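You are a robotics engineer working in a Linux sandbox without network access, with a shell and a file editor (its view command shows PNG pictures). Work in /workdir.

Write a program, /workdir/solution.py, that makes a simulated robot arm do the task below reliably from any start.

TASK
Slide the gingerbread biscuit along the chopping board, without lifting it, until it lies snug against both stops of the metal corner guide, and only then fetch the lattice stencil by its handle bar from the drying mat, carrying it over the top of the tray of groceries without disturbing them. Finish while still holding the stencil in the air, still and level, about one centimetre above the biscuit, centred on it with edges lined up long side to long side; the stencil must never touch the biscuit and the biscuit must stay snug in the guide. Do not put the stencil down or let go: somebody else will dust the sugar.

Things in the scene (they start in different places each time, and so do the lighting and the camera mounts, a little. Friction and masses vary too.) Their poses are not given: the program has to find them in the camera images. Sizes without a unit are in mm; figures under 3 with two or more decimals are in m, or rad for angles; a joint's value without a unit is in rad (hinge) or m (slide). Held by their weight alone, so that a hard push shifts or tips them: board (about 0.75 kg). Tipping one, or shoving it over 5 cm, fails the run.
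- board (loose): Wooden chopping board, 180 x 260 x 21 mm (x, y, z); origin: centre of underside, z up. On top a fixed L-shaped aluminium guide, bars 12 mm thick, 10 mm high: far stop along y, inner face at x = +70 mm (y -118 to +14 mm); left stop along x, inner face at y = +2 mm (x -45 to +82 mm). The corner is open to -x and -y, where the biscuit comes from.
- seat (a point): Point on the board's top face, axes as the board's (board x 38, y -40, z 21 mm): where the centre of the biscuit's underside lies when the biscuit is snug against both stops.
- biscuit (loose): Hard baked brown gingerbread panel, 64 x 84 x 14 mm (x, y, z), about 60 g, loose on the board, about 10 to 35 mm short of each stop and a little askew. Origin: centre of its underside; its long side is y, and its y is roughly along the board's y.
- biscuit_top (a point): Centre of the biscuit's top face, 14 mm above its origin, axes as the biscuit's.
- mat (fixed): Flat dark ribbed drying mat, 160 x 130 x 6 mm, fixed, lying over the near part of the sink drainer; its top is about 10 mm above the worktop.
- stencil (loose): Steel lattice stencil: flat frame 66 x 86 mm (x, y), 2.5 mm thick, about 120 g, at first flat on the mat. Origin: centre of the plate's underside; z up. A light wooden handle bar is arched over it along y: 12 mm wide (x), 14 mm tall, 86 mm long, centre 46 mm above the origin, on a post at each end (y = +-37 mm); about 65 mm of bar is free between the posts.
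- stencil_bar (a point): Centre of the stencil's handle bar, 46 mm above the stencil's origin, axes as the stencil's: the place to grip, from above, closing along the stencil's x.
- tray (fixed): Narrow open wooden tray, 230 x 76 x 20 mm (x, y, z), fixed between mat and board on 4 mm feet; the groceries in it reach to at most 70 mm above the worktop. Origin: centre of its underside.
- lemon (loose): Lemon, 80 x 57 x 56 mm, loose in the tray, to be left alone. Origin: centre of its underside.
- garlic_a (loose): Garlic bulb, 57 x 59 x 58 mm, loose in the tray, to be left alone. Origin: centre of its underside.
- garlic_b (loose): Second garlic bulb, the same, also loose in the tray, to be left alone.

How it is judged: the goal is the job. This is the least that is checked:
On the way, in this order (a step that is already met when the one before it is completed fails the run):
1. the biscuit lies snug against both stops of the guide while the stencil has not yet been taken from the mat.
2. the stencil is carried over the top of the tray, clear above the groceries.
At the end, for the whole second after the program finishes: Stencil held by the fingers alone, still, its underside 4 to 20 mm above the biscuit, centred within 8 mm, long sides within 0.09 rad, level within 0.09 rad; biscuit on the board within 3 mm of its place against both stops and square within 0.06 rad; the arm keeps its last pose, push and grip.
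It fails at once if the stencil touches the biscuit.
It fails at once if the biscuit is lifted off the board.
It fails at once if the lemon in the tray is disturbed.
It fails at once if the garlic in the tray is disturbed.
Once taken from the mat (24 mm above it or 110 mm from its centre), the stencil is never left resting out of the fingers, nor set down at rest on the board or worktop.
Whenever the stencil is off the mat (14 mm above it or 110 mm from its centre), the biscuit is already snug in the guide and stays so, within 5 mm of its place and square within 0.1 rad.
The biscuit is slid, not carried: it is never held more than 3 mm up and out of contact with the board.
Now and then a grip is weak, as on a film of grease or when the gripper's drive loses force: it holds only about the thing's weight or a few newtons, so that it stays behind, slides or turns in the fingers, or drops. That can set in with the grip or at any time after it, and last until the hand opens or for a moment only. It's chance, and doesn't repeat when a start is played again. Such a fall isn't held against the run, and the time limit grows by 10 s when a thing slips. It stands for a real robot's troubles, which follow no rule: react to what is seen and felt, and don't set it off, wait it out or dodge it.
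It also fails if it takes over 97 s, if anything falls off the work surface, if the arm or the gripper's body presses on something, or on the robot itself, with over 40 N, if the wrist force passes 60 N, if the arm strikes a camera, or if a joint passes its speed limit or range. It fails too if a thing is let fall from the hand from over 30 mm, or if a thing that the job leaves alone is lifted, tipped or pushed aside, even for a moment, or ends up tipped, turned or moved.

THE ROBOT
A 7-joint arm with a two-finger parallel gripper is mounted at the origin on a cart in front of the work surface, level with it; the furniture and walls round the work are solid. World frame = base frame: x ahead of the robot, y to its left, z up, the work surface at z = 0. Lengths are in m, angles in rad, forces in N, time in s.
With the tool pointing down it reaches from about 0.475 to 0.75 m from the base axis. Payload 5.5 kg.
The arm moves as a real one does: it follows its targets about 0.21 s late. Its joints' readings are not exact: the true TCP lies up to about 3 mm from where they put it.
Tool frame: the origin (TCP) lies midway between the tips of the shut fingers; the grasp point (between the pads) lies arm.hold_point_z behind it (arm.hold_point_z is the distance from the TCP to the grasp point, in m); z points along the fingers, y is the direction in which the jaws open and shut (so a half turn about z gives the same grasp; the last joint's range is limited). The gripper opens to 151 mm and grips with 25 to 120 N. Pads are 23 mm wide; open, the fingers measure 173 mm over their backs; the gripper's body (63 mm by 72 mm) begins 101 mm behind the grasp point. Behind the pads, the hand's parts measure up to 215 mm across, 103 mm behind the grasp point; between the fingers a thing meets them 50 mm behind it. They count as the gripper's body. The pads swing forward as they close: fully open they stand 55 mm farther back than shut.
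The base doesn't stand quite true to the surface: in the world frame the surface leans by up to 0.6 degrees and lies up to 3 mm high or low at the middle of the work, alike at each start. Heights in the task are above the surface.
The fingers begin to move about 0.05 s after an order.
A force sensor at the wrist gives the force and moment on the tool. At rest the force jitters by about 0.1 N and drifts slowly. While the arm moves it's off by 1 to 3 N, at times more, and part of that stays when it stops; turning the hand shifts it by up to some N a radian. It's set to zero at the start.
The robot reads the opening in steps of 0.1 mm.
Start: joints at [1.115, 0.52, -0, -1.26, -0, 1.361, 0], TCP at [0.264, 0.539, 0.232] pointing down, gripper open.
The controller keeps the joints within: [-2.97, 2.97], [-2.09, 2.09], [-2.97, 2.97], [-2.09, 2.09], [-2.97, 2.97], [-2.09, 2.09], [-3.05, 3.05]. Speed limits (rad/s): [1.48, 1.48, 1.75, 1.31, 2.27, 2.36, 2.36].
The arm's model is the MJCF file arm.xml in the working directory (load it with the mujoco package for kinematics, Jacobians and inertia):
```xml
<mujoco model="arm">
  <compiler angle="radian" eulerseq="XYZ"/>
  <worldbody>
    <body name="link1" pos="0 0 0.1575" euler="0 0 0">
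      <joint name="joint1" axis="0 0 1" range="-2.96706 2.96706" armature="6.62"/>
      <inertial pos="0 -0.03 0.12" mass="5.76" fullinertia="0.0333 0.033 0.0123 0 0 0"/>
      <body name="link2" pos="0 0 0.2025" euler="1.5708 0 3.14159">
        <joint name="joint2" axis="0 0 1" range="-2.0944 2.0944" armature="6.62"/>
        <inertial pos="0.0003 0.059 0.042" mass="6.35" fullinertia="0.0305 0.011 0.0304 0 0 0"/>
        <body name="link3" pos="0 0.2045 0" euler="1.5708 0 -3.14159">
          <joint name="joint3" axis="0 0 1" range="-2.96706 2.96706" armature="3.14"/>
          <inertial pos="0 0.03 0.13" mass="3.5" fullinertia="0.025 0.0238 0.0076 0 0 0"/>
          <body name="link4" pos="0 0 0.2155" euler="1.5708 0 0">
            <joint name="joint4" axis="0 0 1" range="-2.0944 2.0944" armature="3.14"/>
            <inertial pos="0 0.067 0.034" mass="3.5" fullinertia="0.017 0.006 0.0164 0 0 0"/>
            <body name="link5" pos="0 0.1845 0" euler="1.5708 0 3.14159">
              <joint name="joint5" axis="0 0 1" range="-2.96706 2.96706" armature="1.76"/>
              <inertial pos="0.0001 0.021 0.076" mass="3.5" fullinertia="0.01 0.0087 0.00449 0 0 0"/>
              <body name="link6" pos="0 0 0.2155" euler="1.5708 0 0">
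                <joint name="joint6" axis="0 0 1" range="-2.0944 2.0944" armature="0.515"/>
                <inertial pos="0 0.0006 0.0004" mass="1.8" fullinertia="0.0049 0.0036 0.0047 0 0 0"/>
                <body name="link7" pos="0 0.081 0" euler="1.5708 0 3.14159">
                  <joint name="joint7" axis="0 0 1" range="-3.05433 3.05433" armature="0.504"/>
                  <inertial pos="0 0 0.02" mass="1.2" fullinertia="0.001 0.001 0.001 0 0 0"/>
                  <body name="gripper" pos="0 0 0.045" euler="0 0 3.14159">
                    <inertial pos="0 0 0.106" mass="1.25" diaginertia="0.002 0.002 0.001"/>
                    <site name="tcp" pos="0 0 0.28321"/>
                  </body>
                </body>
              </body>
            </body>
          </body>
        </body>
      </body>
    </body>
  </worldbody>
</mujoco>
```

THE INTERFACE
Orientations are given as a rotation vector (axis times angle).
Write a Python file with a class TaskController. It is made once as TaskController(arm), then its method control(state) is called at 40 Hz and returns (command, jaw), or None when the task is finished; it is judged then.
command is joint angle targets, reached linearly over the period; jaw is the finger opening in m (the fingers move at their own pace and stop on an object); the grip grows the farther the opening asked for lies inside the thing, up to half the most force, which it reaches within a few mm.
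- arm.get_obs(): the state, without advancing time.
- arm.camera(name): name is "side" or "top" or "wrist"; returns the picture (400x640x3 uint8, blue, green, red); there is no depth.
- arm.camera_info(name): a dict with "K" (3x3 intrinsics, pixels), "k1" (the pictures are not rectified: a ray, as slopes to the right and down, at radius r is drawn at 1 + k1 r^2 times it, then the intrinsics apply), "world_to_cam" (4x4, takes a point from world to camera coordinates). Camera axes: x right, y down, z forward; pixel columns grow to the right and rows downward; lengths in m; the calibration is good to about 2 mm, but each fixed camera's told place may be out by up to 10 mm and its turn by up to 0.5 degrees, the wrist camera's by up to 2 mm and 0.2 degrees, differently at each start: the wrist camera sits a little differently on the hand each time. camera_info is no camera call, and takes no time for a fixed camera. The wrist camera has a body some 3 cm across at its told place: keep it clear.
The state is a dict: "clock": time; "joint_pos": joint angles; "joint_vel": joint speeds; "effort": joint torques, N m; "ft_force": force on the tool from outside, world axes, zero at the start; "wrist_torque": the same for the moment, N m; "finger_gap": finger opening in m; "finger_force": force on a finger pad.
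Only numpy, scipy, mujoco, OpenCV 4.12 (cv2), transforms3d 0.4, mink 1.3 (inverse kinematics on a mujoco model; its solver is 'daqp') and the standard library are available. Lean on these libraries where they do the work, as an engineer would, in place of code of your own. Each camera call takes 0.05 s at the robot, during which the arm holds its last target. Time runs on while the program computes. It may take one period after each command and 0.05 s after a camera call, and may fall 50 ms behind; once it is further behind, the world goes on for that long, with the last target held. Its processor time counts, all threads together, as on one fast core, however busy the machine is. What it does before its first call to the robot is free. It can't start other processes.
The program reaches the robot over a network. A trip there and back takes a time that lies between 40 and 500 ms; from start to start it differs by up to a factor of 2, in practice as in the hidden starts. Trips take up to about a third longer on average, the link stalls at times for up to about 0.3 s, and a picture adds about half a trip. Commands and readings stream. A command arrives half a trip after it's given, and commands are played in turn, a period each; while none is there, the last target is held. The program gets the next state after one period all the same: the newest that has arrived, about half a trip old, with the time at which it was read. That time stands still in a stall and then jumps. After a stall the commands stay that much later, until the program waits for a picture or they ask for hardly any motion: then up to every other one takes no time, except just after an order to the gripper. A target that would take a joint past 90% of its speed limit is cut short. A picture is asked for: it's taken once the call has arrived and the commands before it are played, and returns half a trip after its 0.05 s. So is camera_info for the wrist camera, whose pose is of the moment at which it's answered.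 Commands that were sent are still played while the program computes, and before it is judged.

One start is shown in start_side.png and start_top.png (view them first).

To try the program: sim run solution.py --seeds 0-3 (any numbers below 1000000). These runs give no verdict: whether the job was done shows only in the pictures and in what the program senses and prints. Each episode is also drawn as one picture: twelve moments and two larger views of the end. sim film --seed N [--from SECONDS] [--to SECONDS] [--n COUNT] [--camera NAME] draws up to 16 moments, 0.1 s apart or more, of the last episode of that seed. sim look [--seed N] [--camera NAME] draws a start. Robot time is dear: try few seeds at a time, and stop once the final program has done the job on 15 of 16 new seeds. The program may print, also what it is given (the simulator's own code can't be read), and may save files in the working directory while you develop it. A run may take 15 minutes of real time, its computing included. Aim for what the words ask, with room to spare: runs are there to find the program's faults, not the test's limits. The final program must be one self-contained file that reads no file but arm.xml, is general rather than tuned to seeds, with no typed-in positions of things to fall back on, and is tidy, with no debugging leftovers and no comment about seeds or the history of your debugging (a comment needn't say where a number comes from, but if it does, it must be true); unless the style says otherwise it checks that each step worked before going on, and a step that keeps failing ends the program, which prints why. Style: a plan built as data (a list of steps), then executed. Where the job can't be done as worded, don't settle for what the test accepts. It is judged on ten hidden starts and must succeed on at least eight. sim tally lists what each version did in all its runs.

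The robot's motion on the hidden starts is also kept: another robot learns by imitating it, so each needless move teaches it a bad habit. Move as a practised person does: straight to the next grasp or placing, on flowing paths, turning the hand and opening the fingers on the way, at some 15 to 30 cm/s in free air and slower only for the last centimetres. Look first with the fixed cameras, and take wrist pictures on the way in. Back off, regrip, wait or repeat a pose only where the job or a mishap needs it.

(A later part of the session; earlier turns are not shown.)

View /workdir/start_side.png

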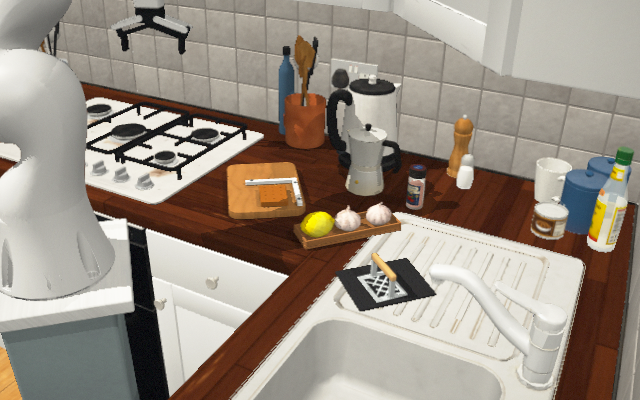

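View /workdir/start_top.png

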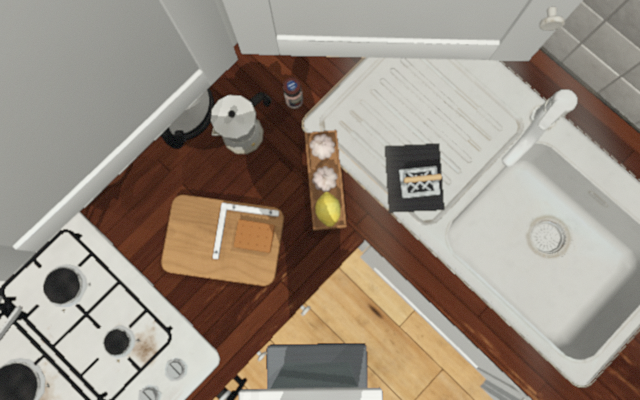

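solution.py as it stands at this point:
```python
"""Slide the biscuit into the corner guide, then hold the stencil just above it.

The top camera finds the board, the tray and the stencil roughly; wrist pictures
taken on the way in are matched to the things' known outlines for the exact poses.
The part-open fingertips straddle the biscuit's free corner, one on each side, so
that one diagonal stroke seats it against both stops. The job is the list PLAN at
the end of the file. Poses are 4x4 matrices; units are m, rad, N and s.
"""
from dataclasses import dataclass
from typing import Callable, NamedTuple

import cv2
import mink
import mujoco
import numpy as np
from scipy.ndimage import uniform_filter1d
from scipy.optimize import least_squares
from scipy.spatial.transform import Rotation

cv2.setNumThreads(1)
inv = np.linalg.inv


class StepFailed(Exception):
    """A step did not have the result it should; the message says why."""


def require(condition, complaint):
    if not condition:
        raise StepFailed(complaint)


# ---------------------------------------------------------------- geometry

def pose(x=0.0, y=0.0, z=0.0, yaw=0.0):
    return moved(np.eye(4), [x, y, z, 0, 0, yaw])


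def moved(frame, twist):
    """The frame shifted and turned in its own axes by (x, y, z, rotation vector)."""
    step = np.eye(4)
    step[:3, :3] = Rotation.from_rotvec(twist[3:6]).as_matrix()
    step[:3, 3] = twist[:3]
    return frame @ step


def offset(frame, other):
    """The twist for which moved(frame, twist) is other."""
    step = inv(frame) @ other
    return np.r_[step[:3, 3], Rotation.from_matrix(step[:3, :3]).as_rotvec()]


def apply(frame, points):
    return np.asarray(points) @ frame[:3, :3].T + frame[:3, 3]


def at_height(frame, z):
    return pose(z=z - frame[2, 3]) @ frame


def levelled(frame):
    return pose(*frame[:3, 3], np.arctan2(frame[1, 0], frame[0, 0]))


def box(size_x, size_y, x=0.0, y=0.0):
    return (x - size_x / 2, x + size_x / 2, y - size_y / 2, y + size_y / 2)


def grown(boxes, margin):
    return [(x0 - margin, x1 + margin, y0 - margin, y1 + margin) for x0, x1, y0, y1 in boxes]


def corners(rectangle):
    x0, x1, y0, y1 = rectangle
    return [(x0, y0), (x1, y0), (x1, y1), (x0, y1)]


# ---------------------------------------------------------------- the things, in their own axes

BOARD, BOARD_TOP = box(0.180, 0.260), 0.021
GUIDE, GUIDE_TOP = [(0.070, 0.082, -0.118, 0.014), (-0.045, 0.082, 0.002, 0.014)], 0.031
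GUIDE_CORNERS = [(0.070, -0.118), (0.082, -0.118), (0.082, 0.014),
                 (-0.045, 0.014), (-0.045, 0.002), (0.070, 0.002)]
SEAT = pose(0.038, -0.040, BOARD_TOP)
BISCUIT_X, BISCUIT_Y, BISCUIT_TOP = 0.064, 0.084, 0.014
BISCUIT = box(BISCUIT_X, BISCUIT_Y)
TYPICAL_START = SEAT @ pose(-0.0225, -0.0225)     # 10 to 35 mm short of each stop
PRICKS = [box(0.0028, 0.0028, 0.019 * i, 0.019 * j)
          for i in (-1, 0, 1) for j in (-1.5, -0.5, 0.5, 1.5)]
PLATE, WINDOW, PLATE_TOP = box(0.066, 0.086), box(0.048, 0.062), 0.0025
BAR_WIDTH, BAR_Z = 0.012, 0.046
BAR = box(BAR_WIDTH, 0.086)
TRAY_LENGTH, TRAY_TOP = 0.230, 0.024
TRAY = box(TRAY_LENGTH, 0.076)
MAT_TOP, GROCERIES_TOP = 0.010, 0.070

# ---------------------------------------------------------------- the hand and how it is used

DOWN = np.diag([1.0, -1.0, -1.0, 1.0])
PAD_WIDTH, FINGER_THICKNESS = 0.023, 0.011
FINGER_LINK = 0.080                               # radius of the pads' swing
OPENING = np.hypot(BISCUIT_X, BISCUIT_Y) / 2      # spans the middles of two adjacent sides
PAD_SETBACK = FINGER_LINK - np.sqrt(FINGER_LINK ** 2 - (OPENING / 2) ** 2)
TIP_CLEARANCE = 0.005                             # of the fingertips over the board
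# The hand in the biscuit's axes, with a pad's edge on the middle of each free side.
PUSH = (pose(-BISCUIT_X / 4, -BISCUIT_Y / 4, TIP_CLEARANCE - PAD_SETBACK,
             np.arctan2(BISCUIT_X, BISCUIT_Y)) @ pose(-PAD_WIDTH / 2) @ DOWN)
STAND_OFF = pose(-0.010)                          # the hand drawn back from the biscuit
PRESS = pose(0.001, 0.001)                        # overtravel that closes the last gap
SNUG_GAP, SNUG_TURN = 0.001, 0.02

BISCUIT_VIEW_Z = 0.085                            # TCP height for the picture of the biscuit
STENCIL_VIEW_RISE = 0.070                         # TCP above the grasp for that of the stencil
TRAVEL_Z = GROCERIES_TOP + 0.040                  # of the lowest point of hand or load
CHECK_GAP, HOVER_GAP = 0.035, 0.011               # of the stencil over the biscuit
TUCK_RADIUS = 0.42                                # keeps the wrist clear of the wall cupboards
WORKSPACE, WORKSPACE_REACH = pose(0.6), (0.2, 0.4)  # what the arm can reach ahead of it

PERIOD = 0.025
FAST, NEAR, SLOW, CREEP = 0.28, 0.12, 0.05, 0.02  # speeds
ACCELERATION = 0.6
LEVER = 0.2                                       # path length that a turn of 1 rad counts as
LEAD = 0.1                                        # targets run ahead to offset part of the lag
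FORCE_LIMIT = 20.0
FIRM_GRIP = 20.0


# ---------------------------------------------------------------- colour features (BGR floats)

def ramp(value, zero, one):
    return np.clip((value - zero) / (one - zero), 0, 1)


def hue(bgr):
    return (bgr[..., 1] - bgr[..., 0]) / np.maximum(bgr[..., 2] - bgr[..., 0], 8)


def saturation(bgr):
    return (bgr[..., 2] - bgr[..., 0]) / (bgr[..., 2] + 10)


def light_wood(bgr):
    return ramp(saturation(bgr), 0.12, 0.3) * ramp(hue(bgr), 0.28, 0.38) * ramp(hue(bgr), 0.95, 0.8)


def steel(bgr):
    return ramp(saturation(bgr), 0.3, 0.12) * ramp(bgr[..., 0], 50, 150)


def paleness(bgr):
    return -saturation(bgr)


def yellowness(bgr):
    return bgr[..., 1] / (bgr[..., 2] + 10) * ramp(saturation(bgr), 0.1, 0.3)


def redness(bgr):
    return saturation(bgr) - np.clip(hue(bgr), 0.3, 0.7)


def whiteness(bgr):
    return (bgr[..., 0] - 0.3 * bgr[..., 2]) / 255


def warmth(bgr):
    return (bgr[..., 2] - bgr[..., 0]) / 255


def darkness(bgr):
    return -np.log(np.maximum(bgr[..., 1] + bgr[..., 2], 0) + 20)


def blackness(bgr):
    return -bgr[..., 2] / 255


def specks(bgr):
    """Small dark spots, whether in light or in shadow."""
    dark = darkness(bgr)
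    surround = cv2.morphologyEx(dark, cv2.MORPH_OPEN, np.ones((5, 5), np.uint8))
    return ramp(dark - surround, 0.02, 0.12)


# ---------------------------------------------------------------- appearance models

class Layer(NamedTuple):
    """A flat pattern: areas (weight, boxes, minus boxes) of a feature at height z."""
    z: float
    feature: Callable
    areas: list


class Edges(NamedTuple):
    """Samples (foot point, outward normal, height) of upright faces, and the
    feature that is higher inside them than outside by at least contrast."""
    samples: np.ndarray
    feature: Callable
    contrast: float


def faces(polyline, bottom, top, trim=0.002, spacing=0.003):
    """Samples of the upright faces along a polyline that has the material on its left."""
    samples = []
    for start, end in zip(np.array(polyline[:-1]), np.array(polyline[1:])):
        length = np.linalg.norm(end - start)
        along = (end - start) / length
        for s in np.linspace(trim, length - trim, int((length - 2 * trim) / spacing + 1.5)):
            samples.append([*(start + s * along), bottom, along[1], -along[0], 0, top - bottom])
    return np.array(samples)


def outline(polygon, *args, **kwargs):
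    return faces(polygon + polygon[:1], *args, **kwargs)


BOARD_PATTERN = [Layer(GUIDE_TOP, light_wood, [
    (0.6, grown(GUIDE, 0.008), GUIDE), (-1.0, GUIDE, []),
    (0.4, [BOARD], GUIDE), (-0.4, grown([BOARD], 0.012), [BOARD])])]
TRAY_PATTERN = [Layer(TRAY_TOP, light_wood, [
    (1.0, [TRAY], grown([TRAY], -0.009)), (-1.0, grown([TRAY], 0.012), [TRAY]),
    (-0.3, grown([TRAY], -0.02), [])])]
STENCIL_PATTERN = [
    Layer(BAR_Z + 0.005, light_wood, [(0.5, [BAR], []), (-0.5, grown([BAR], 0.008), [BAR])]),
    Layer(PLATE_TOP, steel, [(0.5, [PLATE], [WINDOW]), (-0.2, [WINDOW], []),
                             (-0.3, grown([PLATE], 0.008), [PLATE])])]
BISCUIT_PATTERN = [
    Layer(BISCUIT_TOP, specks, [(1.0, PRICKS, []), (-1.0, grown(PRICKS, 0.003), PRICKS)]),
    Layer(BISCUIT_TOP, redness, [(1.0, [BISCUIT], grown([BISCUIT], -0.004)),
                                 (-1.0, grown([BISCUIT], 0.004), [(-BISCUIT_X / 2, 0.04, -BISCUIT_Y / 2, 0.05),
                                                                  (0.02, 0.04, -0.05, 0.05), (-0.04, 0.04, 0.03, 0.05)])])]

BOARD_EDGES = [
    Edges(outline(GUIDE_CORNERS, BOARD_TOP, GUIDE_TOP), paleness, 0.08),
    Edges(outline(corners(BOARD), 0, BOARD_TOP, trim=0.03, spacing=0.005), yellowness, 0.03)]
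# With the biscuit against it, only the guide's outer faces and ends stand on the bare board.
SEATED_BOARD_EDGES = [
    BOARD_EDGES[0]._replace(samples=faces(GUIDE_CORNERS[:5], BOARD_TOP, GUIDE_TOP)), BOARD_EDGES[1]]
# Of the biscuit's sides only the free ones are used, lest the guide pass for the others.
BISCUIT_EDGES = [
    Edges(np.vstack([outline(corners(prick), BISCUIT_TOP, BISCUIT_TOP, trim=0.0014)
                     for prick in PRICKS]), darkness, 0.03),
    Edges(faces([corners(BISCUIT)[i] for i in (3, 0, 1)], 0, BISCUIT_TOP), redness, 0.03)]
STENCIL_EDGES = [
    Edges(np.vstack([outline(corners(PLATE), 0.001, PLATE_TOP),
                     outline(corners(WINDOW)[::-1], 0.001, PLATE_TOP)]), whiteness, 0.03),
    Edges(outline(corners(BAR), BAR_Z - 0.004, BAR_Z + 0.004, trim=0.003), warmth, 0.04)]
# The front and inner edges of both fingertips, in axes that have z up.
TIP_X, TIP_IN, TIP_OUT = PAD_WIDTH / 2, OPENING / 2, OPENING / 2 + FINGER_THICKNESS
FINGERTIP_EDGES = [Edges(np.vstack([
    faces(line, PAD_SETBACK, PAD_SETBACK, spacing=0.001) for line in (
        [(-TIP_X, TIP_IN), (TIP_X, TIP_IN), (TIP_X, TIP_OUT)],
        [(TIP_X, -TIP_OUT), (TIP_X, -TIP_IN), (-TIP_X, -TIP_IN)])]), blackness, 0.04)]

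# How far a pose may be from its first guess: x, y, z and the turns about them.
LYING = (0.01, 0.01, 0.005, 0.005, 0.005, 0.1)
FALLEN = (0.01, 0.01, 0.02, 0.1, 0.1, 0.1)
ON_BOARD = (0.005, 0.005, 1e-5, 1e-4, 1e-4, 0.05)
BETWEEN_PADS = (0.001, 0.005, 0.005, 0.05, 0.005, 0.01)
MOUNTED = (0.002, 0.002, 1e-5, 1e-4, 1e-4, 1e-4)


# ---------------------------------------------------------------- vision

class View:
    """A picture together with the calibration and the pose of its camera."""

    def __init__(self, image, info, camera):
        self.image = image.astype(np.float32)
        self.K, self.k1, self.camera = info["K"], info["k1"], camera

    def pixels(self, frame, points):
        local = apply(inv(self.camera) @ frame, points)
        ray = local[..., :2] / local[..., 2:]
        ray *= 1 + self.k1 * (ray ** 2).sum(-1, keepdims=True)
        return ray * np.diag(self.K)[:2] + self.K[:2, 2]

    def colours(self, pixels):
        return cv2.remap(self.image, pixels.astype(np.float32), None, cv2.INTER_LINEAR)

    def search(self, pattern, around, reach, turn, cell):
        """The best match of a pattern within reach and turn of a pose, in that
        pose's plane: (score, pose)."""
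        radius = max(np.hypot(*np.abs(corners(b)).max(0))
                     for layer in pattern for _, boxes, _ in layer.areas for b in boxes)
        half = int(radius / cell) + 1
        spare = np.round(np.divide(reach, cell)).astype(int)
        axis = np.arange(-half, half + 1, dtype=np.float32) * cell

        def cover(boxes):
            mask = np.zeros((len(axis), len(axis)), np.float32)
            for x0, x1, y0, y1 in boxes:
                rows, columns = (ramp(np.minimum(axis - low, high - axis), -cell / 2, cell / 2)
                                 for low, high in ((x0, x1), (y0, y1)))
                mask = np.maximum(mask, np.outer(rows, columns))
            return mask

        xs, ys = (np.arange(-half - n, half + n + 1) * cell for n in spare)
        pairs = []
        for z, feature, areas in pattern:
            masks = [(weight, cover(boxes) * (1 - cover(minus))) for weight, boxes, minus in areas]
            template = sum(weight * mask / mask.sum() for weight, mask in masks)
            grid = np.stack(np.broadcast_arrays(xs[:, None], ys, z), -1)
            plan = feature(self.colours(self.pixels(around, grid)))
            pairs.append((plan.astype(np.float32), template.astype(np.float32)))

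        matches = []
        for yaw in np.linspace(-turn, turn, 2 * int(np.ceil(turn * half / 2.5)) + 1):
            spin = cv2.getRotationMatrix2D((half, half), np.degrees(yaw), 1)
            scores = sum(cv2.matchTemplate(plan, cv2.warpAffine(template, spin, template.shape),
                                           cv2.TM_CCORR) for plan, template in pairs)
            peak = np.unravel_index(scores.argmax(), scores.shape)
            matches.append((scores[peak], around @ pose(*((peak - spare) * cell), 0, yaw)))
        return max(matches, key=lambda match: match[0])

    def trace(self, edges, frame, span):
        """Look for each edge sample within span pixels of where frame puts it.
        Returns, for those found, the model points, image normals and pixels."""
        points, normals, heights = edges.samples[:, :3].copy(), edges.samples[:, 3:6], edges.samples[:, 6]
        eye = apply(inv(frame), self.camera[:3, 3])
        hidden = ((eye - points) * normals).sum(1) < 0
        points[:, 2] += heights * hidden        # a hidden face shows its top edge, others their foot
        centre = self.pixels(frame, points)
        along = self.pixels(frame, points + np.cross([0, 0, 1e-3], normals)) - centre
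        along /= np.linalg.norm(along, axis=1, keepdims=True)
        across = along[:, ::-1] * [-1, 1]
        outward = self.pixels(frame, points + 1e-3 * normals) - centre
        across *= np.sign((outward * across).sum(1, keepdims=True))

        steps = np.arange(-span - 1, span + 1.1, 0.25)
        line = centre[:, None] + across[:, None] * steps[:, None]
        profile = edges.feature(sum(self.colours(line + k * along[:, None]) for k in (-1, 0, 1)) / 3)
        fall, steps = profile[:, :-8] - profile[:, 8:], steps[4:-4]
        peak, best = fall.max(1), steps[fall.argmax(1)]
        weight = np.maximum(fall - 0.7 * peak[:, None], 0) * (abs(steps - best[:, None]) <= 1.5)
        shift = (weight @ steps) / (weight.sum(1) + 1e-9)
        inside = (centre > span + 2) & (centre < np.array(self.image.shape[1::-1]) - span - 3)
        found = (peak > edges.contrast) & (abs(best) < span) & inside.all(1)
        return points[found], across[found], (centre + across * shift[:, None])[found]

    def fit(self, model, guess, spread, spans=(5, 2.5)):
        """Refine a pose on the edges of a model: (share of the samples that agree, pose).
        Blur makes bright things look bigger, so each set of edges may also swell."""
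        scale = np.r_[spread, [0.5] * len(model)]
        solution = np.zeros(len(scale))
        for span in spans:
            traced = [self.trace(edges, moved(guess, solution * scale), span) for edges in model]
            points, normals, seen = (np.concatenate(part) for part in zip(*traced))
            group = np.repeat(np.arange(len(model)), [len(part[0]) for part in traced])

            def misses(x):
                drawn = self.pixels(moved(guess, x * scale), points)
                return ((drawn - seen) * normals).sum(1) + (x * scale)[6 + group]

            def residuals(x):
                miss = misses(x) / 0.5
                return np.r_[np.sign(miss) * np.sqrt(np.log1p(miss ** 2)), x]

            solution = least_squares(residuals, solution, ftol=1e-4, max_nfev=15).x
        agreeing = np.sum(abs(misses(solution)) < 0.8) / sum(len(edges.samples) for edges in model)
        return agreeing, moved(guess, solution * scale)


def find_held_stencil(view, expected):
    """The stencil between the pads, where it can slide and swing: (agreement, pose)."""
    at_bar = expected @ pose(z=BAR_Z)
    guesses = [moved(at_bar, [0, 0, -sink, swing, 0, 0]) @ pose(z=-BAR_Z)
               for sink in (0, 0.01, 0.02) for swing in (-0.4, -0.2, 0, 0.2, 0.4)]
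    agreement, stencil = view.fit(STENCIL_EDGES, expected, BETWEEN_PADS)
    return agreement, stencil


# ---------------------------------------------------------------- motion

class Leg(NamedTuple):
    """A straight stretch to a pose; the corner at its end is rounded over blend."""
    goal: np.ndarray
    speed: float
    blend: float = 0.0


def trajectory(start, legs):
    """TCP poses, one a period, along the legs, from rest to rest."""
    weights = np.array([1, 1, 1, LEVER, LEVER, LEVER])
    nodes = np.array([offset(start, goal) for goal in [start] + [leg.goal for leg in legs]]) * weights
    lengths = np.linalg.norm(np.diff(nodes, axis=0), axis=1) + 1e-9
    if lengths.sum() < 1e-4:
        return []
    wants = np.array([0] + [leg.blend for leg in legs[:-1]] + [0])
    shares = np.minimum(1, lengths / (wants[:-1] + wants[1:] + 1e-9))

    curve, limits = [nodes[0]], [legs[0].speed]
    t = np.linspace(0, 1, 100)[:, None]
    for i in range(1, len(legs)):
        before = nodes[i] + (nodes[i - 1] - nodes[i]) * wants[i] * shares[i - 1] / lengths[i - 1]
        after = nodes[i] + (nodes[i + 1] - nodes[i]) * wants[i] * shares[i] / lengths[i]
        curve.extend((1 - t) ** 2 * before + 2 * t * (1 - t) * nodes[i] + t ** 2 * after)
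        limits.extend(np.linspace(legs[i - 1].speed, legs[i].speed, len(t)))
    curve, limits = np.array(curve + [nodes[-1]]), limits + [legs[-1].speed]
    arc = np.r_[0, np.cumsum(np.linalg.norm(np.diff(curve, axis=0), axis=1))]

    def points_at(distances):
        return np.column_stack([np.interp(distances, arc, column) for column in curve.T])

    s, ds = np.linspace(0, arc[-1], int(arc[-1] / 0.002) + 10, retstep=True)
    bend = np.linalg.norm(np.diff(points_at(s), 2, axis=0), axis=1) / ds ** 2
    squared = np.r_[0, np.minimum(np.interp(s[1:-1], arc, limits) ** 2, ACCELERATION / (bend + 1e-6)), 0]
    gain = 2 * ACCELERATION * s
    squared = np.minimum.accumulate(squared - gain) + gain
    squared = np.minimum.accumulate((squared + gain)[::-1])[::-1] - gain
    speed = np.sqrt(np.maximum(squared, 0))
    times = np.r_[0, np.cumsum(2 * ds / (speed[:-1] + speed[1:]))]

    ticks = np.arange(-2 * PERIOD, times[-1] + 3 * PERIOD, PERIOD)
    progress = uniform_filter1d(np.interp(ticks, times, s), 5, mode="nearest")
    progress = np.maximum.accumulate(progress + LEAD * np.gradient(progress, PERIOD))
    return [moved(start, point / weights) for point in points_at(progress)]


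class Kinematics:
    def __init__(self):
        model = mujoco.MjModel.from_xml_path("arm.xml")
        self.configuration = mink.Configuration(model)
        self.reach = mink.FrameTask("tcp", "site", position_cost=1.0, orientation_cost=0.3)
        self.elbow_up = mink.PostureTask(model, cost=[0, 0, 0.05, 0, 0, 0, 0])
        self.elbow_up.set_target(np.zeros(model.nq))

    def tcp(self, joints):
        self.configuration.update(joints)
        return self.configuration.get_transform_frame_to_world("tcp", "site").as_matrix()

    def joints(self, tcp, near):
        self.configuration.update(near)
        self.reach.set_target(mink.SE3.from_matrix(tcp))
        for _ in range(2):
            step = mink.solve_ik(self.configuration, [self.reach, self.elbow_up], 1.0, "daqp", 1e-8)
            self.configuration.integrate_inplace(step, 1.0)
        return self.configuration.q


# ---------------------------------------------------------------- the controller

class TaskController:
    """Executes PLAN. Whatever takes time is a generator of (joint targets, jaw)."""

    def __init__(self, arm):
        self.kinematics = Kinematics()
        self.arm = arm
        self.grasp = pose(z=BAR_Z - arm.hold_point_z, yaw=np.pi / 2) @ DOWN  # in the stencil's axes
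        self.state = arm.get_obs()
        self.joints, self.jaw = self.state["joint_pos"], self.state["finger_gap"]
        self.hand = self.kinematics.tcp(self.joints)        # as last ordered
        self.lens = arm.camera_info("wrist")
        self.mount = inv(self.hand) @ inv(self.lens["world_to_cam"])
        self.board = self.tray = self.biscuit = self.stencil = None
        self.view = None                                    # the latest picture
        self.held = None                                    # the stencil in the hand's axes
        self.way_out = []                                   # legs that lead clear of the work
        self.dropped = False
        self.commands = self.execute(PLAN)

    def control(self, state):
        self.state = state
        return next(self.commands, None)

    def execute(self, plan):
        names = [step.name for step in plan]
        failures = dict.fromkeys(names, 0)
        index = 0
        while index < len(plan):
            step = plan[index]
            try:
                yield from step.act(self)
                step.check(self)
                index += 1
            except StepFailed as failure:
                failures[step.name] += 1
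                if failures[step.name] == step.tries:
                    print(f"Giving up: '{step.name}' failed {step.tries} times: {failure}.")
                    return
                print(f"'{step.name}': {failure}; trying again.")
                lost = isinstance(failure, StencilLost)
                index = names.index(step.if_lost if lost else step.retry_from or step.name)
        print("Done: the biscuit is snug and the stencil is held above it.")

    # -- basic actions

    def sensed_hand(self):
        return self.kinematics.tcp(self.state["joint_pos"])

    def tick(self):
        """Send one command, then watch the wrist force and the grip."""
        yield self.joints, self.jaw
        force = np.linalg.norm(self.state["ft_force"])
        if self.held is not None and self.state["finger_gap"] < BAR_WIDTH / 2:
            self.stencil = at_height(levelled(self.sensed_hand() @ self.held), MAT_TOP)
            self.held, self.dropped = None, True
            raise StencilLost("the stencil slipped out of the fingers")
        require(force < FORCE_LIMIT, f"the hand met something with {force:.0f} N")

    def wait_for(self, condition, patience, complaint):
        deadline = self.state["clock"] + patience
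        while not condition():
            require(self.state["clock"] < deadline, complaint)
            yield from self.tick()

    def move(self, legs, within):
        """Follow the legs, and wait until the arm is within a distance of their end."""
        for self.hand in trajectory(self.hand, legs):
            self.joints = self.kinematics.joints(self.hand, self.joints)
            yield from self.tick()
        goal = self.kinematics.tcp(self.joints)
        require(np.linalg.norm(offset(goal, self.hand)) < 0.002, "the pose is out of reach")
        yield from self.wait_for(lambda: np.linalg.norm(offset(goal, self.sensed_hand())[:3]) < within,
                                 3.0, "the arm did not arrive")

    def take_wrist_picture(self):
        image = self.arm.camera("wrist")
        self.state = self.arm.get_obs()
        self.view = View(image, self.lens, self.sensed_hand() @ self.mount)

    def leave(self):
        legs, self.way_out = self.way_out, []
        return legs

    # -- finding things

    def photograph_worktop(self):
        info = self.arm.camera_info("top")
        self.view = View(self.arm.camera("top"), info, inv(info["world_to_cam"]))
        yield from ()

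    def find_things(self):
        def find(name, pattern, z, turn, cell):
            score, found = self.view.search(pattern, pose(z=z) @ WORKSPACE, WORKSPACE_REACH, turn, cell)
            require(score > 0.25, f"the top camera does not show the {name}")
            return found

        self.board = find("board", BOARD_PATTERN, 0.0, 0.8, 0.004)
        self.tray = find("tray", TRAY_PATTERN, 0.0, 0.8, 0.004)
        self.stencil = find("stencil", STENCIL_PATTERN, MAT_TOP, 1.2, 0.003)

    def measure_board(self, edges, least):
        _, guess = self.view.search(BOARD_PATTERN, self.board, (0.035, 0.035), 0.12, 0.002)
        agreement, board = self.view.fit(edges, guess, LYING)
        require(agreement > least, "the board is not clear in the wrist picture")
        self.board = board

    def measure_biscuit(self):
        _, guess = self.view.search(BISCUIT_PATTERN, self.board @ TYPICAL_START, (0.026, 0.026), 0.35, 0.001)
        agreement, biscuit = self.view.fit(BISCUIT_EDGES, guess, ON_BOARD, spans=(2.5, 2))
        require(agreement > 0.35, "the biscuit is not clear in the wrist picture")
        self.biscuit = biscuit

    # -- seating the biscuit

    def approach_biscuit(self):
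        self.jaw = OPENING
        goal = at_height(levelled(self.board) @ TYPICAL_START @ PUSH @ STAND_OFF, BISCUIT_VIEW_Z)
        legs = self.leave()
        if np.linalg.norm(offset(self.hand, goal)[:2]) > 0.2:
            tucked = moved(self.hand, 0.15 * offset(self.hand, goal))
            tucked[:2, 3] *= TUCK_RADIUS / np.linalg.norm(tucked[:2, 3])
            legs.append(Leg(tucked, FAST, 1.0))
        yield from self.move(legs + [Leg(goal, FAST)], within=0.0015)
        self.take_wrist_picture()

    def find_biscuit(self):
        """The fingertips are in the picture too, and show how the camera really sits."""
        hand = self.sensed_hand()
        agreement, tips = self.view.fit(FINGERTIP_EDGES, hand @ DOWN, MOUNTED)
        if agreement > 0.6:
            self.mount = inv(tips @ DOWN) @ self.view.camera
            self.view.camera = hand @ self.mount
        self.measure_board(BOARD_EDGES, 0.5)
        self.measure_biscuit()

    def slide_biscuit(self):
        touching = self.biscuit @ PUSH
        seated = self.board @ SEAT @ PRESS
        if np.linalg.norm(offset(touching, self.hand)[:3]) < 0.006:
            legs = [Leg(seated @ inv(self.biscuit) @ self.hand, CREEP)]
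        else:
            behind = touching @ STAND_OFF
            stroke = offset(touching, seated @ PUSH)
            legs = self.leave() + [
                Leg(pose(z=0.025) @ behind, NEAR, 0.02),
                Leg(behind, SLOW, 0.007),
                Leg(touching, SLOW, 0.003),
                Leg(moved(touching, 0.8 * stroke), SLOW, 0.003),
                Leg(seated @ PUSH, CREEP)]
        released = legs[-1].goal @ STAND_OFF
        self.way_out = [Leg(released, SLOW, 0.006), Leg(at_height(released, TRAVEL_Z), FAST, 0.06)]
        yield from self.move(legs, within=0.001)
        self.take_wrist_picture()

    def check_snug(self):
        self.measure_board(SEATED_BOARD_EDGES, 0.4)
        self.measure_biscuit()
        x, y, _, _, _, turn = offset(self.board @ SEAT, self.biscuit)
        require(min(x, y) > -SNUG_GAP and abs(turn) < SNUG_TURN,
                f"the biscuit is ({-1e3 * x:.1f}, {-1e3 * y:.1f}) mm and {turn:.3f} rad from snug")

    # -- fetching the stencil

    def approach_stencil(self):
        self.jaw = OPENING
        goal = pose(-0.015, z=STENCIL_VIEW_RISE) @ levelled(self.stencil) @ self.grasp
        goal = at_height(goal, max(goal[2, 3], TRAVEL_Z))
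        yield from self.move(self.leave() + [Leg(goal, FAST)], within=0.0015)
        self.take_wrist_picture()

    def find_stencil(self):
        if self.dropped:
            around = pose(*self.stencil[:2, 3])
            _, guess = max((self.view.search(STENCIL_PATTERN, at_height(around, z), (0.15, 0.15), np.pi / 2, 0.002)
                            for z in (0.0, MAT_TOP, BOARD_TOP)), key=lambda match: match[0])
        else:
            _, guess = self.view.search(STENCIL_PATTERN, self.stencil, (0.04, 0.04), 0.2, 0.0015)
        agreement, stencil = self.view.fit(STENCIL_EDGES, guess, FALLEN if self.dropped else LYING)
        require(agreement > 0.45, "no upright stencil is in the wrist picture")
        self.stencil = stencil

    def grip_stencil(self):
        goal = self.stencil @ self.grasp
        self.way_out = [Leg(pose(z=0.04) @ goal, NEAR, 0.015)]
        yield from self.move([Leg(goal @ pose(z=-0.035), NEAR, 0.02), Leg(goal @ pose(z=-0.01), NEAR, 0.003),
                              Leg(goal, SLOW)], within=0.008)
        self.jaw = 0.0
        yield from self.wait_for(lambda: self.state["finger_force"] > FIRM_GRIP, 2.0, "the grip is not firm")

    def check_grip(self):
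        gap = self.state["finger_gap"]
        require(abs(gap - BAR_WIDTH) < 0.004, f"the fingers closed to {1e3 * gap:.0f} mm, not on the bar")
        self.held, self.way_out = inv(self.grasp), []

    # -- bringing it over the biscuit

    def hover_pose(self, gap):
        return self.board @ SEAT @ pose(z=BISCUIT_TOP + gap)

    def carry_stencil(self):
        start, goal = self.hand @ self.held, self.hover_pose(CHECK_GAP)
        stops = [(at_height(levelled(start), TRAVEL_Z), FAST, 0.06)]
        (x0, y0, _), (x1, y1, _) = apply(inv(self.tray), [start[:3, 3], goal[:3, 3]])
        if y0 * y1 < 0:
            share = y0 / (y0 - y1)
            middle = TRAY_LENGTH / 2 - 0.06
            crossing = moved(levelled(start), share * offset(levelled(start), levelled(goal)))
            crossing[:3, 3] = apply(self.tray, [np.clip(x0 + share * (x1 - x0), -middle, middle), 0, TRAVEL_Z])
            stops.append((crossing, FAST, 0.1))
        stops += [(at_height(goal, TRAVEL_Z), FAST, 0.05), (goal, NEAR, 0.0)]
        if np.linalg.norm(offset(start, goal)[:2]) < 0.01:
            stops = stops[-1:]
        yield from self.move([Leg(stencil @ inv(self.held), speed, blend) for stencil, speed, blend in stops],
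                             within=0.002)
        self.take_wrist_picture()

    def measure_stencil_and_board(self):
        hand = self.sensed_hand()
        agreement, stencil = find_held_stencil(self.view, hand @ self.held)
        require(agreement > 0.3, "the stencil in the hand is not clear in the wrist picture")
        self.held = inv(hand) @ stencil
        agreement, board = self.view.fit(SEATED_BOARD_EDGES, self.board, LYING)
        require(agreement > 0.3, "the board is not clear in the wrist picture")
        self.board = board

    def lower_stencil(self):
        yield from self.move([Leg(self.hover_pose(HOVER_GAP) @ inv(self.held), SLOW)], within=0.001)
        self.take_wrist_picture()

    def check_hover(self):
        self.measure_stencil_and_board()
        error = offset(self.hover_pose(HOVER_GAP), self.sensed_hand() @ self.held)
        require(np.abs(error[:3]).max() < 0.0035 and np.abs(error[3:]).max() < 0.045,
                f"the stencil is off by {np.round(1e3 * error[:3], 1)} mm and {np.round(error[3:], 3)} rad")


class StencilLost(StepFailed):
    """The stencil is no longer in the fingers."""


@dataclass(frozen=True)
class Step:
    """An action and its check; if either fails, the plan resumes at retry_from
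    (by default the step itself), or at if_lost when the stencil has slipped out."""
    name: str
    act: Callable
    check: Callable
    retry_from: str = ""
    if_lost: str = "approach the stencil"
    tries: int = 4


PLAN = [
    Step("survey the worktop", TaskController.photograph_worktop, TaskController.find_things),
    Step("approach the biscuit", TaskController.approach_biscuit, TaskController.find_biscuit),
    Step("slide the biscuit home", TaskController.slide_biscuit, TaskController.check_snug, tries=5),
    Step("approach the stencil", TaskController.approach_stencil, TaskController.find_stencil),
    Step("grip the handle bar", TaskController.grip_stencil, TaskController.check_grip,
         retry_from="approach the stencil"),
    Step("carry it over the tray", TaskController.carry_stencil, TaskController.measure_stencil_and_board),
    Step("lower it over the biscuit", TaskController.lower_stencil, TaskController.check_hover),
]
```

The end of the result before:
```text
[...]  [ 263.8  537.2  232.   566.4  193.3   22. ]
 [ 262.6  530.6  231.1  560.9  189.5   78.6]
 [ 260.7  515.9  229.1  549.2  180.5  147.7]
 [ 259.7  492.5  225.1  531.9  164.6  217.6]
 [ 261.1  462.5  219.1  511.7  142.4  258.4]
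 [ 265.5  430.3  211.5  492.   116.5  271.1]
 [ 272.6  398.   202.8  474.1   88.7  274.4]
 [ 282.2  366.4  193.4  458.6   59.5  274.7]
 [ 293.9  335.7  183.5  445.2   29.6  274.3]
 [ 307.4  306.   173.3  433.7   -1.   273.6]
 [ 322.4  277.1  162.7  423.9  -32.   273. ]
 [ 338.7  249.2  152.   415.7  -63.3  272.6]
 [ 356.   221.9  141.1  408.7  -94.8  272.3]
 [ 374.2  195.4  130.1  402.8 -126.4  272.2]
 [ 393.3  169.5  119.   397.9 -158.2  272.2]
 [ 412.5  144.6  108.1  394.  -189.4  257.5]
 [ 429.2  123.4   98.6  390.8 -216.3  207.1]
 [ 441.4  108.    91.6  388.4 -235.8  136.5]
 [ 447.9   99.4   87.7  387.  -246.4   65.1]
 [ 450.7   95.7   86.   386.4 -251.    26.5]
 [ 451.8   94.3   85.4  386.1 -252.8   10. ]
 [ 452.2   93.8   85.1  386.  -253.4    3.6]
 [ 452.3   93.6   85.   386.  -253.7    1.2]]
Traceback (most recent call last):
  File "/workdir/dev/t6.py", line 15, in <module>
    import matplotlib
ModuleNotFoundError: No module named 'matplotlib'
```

```bash
cd /workdir; sed -i 's/0.15 \* offset(self.hand, goal)/0.08 * offset(self.hand, goal)/; s/^TUCK_RADIUS = 0.42/TUCK_RADIUS = 0.41/' solution.py; cat > dev/go.sh <<'E'
cd /workdir; cat solution.py dev/tail.py > dev/run.py; sim run dev/run.py --seeds $1
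E
sh dev/go.sh 0-1
```

```text
seed 0: ran (20.06 s, 0.15 s of it while the program computed)
  peaks (forces smoothed over 0.04 s; joint_speed as a share of its limit): {'wrist_N': 17.36, 'joint_speed': 0.59}
  printed:
    pic 3.09-3.30 F [ 2.9 -1.6 -0.1] gap 52.8 ff 0.0 err [-0.  -0.2 -0.1]
       fit ['FINGERTIP_EDGES'] 0.82 [441.4  88.7  85.1] d [-1.1 -0.4  0.   0.  -0.  -0. ]
       fit ['BOARD_EDGES'] 0.89 [473.5 178.9   2.8] d [-0.1 -0.5  2.8  0.4  2.8 -2.7]
       fit ['BISCUIT_EDGES'] 0.99 [483.7 120.1  23.7] d [-0.3 -0.2  0.  -0.  -0.  15.6]
       biscuit [-16.8 -15.7   0.   -0.   -0.   54.5]
    pic 5.40-5.63 F [ 1.  -2.6  1. ] gap 52.8 ff 0.8 err [-0.4 -0.   0. ]
       fit ['SEATED_BOARD_EDGES'] 0.79 [474.1 179.4   2.7] d [ 0.5  0.6 -0.1  1.  -1.8  2.8]
       fit ['BISCUIT_EDGES'] 0.94 [503.8 132.6  23.6] d [ 0.4  0.2  0.  -0.  -0.   0.1]
       biscuit [-0.1 -0.3  0.  -0.  -0.   0.1]
    pic 8.47-8.78 F [ 0.6  0.  -0.1] gap 52.8 ff 0.0 err [ 0.  -0.1 -0. ]
       fit ['STENCIL_EDGES'] 0.81 [ 625.2 -238.2   13.3] d [-0.5 -0.5  3.3  3.1 -0.6 25. ]
    'grip the handle bar': the hand met something with 29 N; trying again.
    'approach the stencil': the hand met something with 32 N; trying again.
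    pic 11.32-11.54 F [ 0.2  0.  -0.2] gap 52.8 ff 0.0 err [0.  0.1 0.2]
       fit ['STENCIL_EDGES'] 0.81 [ 625.1 -237.8   14.2] d [-0.2 -1.2  0.9  1.6  0.9 -0.4]
    'grip the handle bar': the hand met something with 32 N; trying again.
    pic 14.12-14.32 F [0.2 0.1 0.1] gap 52.8 ff 0.0 err [0.  0.1 0.2]
       fit ['STENCIL_EDGES'] 0.82 [ 624.8 -237.9   13.5] d [-0.3 -1.8 -0.7  3.4 -0.5  1. ]
    'grip the handle bar': the hand met something with 26 N; trying again.
    pic 16.90-17.12 F [ 0.4 -0.   0.2] gap 52.8 ff 0.0 err [0.  0.1 0.2]
       fit ['STENCIL_EDGES'] 0.82 [ 624.7 -237.6   14.1] d [-0.3 -1.2  0.6  1.5  0.2  1.1]
    Giving up: 'grip the handle bar' failed 4 times: the hand met something with 27 N.
    snug [-0.1 -0.3  0.  -0.  -0.   0.1] board shift [ 0.5  0.6 -0.1  1.  -1.8  2.8]
    matmul: Input operand 1 does not have enough dimensions (has 0, gufunc core with signature (n?,k),(k,m?)->(n?,m?) requires 1)
seed 1: ran (21.31 s, 0.27 s of it while the program computed)
  peaks (forces smoothed over 0.04 s; joint_speed as a share of its limit): {'wrist_N': 17.35, 'joint_speed': 0.6}
  printed:
    pic 2.91-3.09 F [-0.9 -0.2  0. ] gap 52.8 ff 0.0 err [-0.  -0.3 -0.1]
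       fit ['FINGERTIP_EDGES'] 0.98 [456.6 126.5  85.1] d [-0.5  1.2  0.   0.   0.   0. ]
       fit ['BOARD_EDGES'] 0.89 [467.5 212.6   2.5] d [-0.4 -0.4  2.5 -4.9  1.  20.8]
       fit ['BISCUIT_EDGES'] 0.96 [493.1 151.7  23.8] d [ -0.3  -0.1   0.   -0.   -0.  -22.1]
       biscuit [-23.8 -24.6   0.   -0.   -0.  -22.1]
    pic 5.41-5.61 F [-2.1 -2.2  1.3] gap 52.8 ff 1.0 err [-0.4  0.   0. ]
       fit ['SEATED_BOARD_EDGES'] 0.81 [467.5 213.2   2. ] d [ 0.   0.5 -0.5  4.4 -2.4  1.4]
       fit ['BISCUIT_EDGES'] 0.85 [512.1 180.4  23. ] d [ 0.5  0.2  0.  -0.  -0.  -0.5]
       biscuit [ 0.  -0.3  0.  -0.  -0.  -0.5]
    pic 8.59-8.78 F [ 0.9  1.3 -0.1] gap 52.8 ff 0.0 err [ 0.2 -0.1  0. ]
       fit ['STENCIL_EDGES'] 0.79 [ 604.7 -250.1   13.7] d [  0.2   0.4   3.7   1.7  -4.4 -27.8]
    'grip the handle bar': the hand met something with 28 N; trying again.
    pic 11.32-11.53 F [ 1.1  1.  -0.1] gap 52.8 ff 0.0 err [-0.   0.1  0.2]
       fit ['STENCIL_EDGES'] 0.85 [ 604.6 -249.8   14.3] d [-0.1  0.3  0.6  2.2 -1.9  1.9]
    'grip the handle bar': the hand met something with 29 N; trying again.
    pic 14.07-14.28 F [1.  1.3 0.1] gap 52.8 ff 0.0 err [-0.   0.1  0.2]
       fit ['STENCIL_EDGES'] 0.83 [ 604.3 -249.9   14. ] d [-0.3 -0.1 -0.3  2.8  0.4  1.6]
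    'carry it over the tray': the hand met something with 25 N; trying again.
    pic 18.68-18.86 F [ 1.4  1.7 -1.4] gap 8.4 ff 60.5 err [-0.1 -0.1 -0.3]
       fit ['STENCIL_EDGES'] 0.44 [512.  180.7  70. ] d [ 0.1  0.1 -2.4 10.6 -1.6 -0.6]
       fit ['SEATED_BOARD_EDGES'] 0.72 [468.1 213.7   3.7] d [0.7 0.4 1.7 0.6 0.6 1.1]
    pic 19.69-19.92 F [ 1.1  1.7 -1.4] gap 8.4 ff 60.5 err [-0.  -0.1 -0.1]
       fit ['STENCIL_EDGES'] 0.43 [512.7 180.9  50.4] d [  0.   -0.4   0.6 -11.1   0.6   1.1]
       fit ['SEATED_BOARD_EDGES'] 0.69 [468.2 213.2   3.5] d [ 0.  -0.5 -0.2 -0.9  0.4  0.4]
    Done: the biscuit is snug and the stencil is held above it.
    snug [ 0.  -0.3  0.  -0.  -0.  -0.5] board shift [ 0.   0.5 -0.5  4.4 -2.4  1.4]
    held [ 0.1 -0.3 -1.8 -0.4 -1.   0.4] hover err [ -0.1   0.    0.9 -10.1   0.4   0.6]
seed 0 drawn, picture: /workdir/pics/film_7_0.png
seed 1 drawn, picture: /workdir/pics/film_7_1.png
2 run
```

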